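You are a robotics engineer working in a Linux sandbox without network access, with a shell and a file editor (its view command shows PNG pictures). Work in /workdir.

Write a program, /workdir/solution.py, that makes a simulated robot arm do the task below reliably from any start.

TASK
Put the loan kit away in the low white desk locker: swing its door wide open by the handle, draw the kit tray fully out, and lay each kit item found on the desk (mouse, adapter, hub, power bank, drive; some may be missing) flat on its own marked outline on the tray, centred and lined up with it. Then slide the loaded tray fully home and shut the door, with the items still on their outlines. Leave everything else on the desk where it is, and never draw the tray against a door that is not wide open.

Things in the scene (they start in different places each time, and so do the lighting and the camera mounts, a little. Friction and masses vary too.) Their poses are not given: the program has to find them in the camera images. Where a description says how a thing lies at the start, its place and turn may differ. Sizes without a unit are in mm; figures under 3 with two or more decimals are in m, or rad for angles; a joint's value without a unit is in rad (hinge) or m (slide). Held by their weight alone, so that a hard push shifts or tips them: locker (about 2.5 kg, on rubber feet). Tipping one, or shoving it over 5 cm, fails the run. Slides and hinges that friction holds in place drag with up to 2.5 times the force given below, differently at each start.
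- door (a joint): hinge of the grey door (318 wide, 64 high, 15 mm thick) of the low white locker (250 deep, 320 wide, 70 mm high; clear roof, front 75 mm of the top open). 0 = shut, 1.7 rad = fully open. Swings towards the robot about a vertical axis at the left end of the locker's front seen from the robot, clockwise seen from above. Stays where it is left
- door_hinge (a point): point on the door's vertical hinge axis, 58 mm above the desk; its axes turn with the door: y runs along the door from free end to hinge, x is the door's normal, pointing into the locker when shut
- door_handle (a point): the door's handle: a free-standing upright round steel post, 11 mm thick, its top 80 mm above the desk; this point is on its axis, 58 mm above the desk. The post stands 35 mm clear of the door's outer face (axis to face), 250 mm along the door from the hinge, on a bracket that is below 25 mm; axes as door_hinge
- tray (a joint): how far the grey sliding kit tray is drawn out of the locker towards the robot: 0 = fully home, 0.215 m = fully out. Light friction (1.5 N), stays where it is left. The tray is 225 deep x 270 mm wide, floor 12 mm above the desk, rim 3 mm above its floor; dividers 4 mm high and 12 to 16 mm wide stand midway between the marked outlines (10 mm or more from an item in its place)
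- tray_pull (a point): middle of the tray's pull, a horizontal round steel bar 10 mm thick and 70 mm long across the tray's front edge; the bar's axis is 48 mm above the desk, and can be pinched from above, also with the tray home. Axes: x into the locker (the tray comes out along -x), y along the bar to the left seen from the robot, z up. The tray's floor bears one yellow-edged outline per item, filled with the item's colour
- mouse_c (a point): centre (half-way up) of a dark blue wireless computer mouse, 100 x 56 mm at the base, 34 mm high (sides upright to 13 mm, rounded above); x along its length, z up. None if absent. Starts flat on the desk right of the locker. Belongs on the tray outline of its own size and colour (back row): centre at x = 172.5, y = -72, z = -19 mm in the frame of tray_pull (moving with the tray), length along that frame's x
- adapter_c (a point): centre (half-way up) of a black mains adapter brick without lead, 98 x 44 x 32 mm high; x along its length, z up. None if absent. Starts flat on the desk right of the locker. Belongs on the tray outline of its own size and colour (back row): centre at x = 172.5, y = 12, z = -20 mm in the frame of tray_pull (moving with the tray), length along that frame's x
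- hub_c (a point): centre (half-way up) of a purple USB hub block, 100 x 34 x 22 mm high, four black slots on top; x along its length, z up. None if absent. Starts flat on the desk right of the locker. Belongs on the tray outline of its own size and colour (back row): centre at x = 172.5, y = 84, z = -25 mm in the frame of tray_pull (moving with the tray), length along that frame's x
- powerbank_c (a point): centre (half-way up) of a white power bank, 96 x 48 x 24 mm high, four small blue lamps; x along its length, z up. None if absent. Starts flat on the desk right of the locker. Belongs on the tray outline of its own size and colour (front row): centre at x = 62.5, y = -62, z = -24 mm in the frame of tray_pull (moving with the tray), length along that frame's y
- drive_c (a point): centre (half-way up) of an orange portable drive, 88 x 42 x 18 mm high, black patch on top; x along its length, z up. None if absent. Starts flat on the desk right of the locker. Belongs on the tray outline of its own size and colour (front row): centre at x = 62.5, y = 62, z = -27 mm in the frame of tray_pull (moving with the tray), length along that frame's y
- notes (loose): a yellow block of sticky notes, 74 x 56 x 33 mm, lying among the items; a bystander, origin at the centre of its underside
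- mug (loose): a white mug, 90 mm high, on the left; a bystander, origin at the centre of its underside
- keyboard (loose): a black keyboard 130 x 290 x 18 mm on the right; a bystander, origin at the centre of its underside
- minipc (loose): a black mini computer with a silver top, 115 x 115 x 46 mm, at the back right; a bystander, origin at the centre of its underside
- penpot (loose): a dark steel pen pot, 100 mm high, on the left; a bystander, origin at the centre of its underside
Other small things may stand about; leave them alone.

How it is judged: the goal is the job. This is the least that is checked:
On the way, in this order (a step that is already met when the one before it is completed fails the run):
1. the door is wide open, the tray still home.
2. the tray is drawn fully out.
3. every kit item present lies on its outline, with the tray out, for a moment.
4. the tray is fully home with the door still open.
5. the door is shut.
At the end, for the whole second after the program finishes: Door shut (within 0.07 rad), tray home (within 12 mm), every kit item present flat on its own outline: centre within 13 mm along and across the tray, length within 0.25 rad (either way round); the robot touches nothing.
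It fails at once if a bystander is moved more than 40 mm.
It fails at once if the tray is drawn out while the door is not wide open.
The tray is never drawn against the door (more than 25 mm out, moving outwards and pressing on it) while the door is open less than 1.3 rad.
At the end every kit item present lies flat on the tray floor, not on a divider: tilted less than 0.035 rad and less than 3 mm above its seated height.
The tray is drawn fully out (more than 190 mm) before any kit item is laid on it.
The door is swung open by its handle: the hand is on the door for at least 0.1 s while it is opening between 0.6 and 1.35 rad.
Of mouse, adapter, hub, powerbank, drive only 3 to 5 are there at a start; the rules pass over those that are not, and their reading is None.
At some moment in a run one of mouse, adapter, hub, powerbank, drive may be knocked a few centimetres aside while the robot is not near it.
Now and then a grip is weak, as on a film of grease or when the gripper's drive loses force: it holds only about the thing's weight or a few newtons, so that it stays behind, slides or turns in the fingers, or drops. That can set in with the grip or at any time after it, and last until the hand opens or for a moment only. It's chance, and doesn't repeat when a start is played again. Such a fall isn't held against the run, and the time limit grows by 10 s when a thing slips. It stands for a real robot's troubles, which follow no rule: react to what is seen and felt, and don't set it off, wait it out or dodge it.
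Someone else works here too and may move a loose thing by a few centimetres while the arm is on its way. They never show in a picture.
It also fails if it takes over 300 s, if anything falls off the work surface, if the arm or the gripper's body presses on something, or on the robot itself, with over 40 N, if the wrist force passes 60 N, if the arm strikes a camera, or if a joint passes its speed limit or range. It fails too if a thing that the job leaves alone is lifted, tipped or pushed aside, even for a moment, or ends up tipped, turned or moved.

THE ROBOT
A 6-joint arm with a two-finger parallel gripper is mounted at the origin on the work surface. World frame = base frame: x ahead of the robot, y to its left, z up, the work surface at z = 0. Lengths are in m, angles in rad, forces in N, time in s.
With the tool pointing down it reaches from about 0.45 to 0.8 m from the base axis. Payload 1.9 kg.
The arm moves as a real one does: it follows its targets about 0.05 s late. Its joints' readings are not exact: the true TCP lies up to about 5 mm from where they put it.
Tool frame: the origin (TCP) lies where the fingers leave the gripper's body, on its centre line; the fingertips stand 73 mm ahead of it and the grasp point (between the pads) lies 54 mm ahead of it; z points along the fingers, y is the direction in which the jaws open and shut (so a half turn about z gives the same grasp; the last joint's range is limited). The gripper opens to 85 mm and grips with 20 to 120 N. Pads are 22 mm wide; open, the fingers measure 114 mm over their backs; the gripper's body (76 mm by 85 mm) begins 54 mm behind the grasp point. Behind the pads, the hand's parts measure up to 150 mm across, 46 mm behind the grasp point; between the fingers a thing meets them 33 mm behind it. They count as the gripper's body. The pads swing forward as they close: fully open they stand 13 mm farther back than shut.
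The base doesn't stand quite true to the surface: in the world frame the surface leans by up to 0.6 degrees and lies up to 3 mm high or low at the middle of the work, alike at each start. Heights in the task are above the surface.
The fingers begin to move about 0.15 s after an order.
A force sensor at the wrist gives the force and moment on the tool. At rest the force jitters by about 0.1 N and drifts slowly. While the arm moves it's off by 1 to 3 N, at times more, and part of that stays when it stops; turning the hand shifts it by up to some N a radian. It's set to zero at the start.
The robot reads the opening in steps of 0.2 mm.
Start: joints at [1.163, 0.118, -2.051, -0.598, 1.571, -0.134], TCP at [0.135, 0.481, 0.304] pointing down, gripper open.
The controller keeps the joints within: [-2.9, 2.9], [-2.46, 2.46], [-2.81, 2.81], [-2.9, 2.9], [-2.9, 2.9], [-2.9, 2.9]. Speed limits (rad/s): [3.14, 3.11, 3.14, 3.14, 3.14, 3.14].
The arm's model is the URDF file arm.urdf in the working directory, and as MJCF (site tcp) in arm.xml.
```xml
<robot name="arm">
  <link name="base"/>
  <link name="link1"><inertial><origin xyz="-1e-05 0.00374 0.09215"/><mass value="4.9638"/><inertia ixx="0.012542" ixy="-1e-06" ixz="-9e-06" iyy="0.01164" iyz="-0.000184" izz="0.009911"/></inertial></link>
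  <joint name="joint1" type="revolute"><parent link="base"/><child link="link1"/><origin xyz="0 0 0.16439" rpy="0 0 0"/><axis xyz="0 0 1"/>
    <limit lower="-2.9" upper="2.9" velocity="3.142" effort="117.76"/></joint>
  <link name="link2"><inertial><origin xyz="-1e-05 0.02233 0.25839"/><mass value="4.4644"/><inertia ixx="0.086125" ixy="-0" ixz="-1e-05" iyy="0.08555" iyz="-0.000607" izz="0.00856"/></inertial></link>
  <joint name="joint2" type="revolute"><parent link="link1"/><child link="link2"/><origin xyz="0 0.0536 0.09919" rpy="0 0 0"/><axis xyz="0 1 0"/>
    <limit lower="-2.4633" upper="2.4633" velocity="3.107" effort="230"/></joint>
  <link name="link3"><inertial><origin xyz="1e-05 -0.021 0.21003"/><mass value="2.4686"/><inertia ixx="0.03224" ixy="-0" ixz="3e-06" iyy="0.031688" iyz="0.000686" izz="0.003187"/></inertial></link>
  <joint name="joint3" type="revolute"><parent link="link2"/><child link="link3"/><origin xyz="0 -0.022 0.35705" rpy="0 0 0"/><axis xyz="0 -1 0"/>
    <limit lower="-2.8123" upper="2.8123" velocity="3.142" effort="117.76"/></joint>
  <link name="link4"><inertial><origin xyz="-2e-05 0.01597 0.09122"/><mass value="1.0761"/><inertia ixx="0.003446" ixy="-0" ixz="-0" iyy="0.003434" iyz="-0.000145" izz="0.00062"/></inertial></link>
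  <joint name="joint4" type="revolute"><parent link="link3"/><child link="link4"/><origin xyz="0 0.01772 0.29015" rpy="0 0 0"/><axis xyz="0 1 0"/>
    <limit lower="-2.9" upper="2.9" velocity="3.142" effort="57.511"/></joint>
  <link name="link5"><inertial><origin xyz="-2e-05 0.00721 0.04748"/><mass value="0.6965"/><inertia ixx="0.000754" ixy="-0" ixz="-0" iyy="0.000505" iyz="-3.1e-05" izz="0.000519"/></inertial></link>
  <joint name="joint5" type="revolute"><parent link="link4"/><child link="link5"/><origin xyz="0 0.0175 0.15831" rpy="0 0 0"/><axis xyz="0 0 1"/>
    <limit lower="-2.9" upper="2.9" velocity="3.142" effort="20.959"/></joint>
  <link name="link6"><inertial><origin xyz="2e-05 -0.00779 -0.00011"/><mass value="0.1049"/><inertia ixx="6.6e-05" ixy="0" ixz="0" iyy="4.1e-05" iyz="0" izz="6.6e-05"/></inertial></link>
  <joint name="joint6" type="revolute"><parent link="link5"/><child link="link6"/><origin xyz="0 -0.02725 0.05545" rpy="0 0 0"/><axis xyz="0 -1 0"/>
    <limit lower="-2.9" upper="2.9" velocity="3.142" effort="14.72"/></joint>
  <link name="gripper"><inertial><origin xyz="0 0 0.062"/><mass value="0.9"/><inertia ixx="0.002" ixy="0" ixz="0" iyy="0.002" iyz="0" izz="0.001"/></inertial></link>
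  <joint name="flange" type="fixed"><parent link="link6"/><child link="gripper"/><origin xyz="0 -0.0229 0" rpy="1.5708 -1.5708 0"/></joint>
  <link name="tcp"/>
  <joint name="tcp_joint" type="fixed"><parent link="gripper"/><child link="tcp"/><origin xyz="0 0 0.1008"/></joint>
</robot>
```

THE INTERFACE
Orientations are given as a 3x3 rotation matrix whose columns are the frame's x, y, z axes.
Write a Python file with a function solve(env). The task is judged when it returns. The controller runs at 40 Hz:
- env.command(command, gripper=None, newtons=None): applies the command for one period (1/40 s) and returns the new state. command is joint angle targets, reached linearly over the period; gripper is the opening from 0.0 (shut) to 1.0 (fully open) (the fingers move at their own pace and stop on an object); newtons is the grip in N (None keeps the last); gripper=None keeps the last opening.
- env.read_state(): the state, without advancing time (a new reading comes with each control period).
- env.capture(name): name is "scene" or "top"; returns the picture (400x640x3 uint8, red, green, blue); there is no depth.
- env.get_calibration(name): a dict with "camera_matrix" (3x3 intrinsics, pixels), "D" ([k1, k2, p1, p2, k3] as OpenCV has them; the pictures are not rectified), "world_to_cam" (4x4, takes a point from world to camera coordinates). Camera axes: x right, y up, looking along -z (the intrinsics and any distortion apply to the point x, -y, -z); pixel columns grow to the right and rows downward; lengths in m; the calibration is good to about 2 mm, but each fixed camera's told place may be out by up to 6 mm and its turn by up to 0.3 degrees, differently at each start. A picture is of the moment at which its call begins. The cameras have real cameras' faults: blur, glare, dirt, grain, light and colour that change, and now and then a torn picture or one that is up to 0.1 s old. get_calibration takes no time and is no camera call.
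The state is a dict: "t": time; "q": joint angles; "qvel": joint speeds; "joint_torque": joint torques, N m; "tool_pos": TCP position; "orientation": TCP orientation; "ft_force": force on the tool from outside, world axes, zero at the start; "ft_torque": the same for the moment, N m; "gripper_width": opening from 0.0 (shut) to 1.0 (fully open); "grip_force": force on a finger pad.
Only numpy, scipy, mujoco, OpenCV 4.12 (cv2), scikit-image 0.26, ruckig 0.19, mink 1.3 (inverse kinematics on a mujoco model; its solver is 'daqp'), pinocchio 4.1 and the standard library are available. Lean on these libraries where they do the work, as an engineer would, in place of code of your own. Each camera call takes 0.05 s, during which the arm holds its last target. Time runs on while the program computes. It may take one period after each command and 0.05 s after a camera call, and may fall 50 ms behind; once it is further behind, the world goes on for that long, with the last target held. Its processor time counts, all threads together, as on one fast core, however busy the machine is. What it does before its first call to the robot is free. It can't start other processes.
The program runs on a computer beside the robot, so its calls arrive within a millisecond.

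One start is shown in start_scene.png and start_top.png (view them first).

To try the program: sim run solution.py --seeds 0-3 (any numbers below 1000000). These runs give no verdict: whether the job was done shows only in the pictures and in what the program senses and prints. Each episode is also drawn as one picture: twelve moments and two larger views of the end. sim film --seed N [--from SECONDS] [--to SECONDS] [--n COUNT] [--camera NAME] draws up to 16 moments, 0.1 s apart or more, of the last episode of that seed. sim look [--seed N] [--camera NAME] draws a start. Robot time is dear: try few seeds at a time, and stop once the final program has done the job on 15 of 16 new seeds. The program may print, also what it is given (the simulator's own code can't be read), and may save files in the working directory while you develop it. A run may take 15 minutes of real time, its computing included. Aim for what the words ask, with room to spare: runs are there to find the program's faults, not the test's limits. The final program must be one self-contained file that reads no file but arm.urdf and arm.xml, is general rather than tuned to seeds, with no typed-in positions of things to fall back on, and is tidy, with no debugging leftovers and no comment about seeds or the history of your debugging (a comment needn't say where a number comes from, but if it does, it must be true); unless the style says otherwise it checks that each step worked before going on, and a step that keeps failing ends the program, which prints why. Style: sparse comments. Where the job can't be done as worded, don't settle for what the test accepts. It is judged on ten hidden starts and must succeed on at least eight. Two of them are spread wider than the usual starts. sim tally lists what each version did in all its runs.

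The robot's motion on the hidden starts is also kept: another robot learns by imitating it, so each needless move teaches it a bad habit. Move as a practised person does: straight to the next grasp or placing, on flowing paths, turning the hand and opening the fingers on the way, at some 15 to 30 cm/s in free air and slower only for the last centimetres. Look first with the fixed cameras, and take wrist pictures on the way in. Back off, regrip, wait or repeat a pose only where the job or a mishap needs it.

View /workdir/start_scene.png

View /workdir/start_top.png

```bash
cd /workdir; ls -la; cat arm.xml; sim --help; sim run --help; sim look --help; nproc
```

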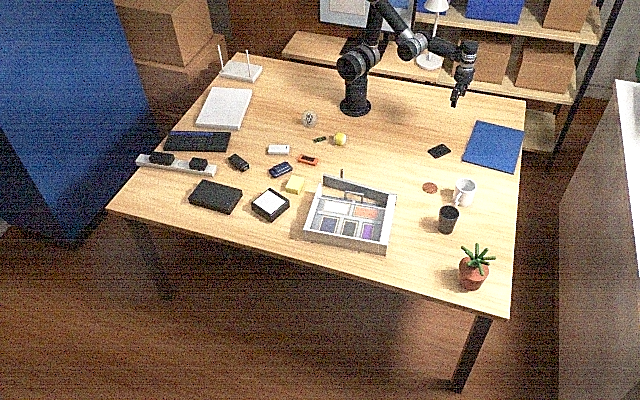

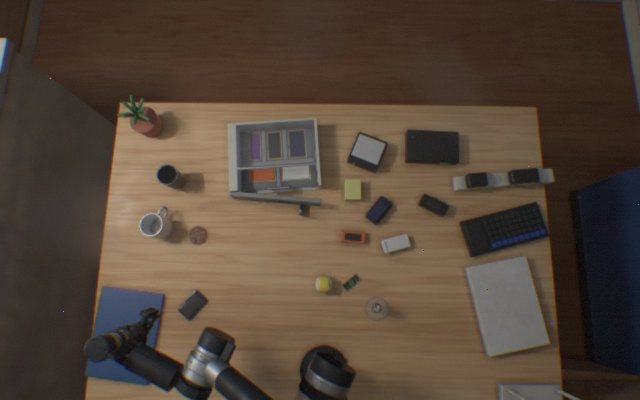

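```text
total 960
drwxr-xr-x  3 agent agent   4096 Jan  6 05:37 .
drwxr-xr-x 23 root  root    4096 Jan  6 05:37 ..
-rw-r--r--  1 agent agent   3038 Jan  1  1970 arm.urdf
-rw-r--r--  1 agent agent   2075 Jan  1  1970 arm.xml
drwxr-xr-x  2 agent agent   4096 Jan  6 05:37 pics
-rw-r--r--  1 agent agent 642368 Jan  1  1970 start_scene.png
-rw-r--r--  1 agent agent 315604 Jan  1  1970 start_top.png
<mujoco model="arm">
  <compiler angle="radian" eulerseq="XYZ"/>
  <worldbody>
    <body name="link1" pos="0 0 0.16439" euler="0 0 0">
      <joint name="joint1" axis="0 0 1" range="-2.9 2.9" armature="2.7"/>
      <inertial pos="-1e-05 0.00374 0.09215" mass="4.9638" fullinertia="0.012542 0.01164 0.009911 -1e-06 -9e-06 -0.000184"/>
      <body name="link2" pos="0 0.0536 0.09919" euler="0 0 0">
        <joint name="joint2" axis="0 1 0" range="-2.4633 2.4633" armature="7.08"/>
        <inertial pos="-1e-05 0.02233 0.25839" mass="4.4644" fullinertia="0.086125 0.08555 0.00856 -0 -1e-05 -0.000607"/>
        <body name="link3" pos="0 -0.022 0.35705" euler="0 0 0">
          <joint name="joint3" axis="0 -1 0" range="-2.8123 2.8123" armature="2.45"/>
          <inertial pos="1e-05 -0.021 0.21003" mass="2.4686" fullinertia="0.03224 0.031688 0.003187 -0 3e-06 0.000686"/>
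          <body name="link4" pos="0 0.01772 0.29015" euler="0 0 0">
            <joint name="joint4" axis="0 1 0" range="-2.9 2.9" armature="0.511"/>
            <inertial pos="-2e-05 0.01597 0.09122" mass="1.0761" fullinertia="0.003446 0.003434 0.00062 -0 -0 -0.000145"/>
            <body name="link5" pos="0 0.0175 0.15831" euler="0 0 0">
              <joint name="joint5" axis="0 0 1" range="-2.9 2.9" armature="0.273"/>
              <inertial pos="-2e-05 0.00721 0.04748" mass="0.6965" fullinertia="0.000754 0.000505 0.000519 -0 -0 -3.1e-05"/>
              <body name="link6" pos="0 -0.02725 0.05545" euler="0 0 0">
                <joint name="joint6" axis="0 -1 0" range="-2.9 2.9" armature="0.228"/>
                <inertial pos="2e-05 -0.00779 -0.00011" mass="0.1049" fullinertia="6.6e-05 4.1e-05 6.6e-05 0 0 0"/>
                <body name="gripper" pos="0 -0.0229 0" euler="1.5708 -1.5708 0">
                  <inertial pos="0 0 0.062" mass="0.9" diaginertia="0.002 0.002 0.001"/>
                  <site name="tcp" pos="0 0 0.1008"/>
                </body>
              </body>
            </body>
          </body>
        </body>
      </body>
    </body>
  </worldbody>
</mujoco>usage: sim [-h] {run,look,film,tally} ...

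positional arguments:
  {run,look,film,tally}

options:
  -h, --help            show this help message and exit
usage: sim run [-h] [--seeds SEEDS] [--film] program

positional arguments:
  program

options:
  -h, --help     show this help message and exit
  --seeds SEEDS
  --film
usage: sim look [-h] [--seed SEED] [--camera CAMERA]

options:
  -h, --help       show this help message and exit
  --seed SEED
  --camera CAMERA
4
```

```bash
cd /workdir; ls -la . pics; sim tally; mkdir -p data; cat > grab.py <<'E'
import numpy as np, pickle, time
def solve(env):
    d={'cal':{n:env.get_calibration(n) for n in('scene','top')},'s':env.read_state()}
    d['img']={n:[env.capture(n) for _ in range(6)] for n in('scene','top')}
    k='%d'%(time.time()*1000)
    pickle.dump(d,open('data/g_%s.pkl'%k,'wb'))
    print(k, d['cal'], d['s'])
E
time sim run grab.py --seeds 0-1; ls data pics
```

```text
.:
total 960
drwxr-xr-x  3 agent agent   4096 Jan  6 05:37 .
drwxr-xr-x 23 root  root    4096 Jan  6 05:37 ..
-rw-r--r--  1 agent agent   3038 Jan  1  1970 arm.urdf
-rw-r--r--  1 agent agent   2075 Jan  1  1970 arm.xml
drwxr-xr-x  2 agent agent   4096 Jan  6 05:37 pics
-rw-r--r--  1 agent agent 642368 Jan  1  1970 start_scene.png
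-rw-r--r--  1 agent agent 315604 Jan  1  1970 start_top.png

pics:
total 8
drwxr-xr-x 2 agent agent 4096 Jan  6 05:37 .
drwxr-xr-x 3 agent agent 4096 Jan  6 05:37 ..
no runs yet
seed 0: ran (1.9 s)
  peaks (forces smoothed over 0.04 s; joint_speed as a share of its limit): {'wrist_N': 0.02, 'joint_speed': 0.0}
  printed:
    1799214572671 {'scene': {'camera_matrix': array([[492. ,   0. , 319.6],
           [  0. , 492. , 169. ],
           [  0. ,   0. ,   1. ]]), 'D': array([ 0.16, -0.22,  0.  ,  0.  ,  0.  ]), 'world_to_cam': array([[-0.34201249,  0.93960002,  0.01338889,  0.16825391],
           [-0.67800451, -0.25660753,  0.68881236,  0.32853475],
           [ 0.65064379,  0.2265047 ,  0.72481603, -2.51154971],
           [ 0.        ,  0.        ,  0.        ,  1.        ]])}, 'top': {'camera_matrix': array([[385.92777778,   0.        , 319.67222222],
           [  0.        , 385.76111111, 204.13333333],
           [  0.        ,   0.        ,   1.        ]]), 'D': array([-7.390e-03, -5.318e-02, -5.800e-04,  2.000e-05,  3.621e-02]), 'world_to_cam': array([[-7.28565901e-03, -9.99955316e-01, -6.02368115e-03,
            -6.25792828e-04],
           [ 9.81361192e-01, -8.30673719e-03,  1.91992734e-01,
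            -5.58089474e-01],
           [-1.92034192e-01, -4.51261332e-03,  9.81377861e-01,
            -1.27476134e+00],
           [ 0.00000000e+00,  0.00000000e+00,  0.00000000e+00,
             1.00000000e+00]])}} {'t': 0.0, 'q': array([ 1.16298731,  0.1182057 , -2.05135663, -0.59755707,  1.57079951,
           -0.13403107]), 'qvel': array([ 0.00085993, -0.00041811, -0.00178361, -0.00053418, -0.00160067,
            0.00013515]), 'joint_torque': array([ 2.51990021e-02, -2.56312383e+01,  1.82888659e+01, -4.38528450e+00,
            7.55374895e-04,  2.16913830e-03]), 'tool_pos': array([0.13511765, 0.48123523, 0.30339476]), 'orientation': array([[ 2.70370309e-01,  9.62756284e-01, -4.82378479e-04],
           [ 9.62755660e-01, -2.70370689e-01, -1.10852565e-03],
           [-1.19766103e-03, -1.64700189e-04, -9.99999269e-01]]), 'ft_force': array([0., 0., 0.]), 'ft_torque': array([-4.39764178e-05, -6.18762248e-04,  3.74295719e-04]), 'grip_force': 0.0, 'gripper_width': 1.001030444964871}
seed 1: ran (1.9 s)
  peaks (forces smoothed over 0.04 s; joint_speed as a share of its limit): {'wrist_N': 0.02, 'joint_speed': 0.0}
  printed:
    1799214572409 {'scene': {'camera_matrix': array([[492. ,   0. , 319.6],
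           [  0. , 492. , 169. ],
           [  0. ,   0. ,   1. ]]), 'D': array([ 0.16, -0.22,  0.  ,  0.  ,  0.  ]), 'world_to_cam': array([[-0.3257803 ,  0.94535476,  0.01309869,  0.15621365],
           [-0.67921324, -0.24365743,  0.69231527,  0.34232957],
           [ 0.65767513,  0.21664588,  0.72147626, -2.48432895],
           [ 0.        ,  0.        ,  0.        ,  1.        ]])}, 'top': {'camera_matrix': array([[385.92777778,   0.        , 319.67222222],
           [  0.        , 385.76111111, 204.13333333],
           [  0.        ,   0.        ,   1.        ]]), 'D': array([-7.390e-03, -5.318e-02, -5.800e-04,  2.000e-05,  3.621e-02]), 'world_to_cam': array([[-0.01978043, -0.99972558, -0.01255023,  0.02236128],
           [ 0.97981687, -0.02188089,  0.19869607, -0.55364594],
           [-0.19891615, -0.00836663,  0.9799808 , -1.29490271],
           [ 0.        ,  0.        ,  0.        ,  1.        ]])}} {'t': 0.0, 'q': array([ 1.16300177,  0.11821895, -2.05137679, -0.59757146,  1.57080359,
           -0.13399282]), 'qvel': array([-0.00031121,  0.00040746, -0.00153382,  0.00010018,  0.00165826,
            0.00161286]), 'joint_torque': array([ 2.63341486e-02, -2.56381025e+01,  1.82914567e+01, -4.38450711e+00,
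            6.53982903e-03,  4.94993687e-03]), 'tool_pos': array([0.13510868, 0.48123408, 0.30338213]), 'orientation': array([[ 2.70393201e-01,  9.62749850e-01, -4.93656877e-04],
           [ 9.62749208e-01, -2.70393598e-01, -1.12437671e-03],
           [-1.21597516e-03, -1.71243951e-04, -9.99999246e-01]]), 'ft_force': array([0., 0., 0.]), 'ft_torque': array([0.00717181, 0.00478093, 0.00270242]), 'grip_force': 0.0, 'gripper_width': 1.001030444964871}
2 run
data:
g_1799214572409.pkl
g_1799214572671.pkl

pics:

real	0m6.530s
user	0m0.022s
sys	0m0.004s
```

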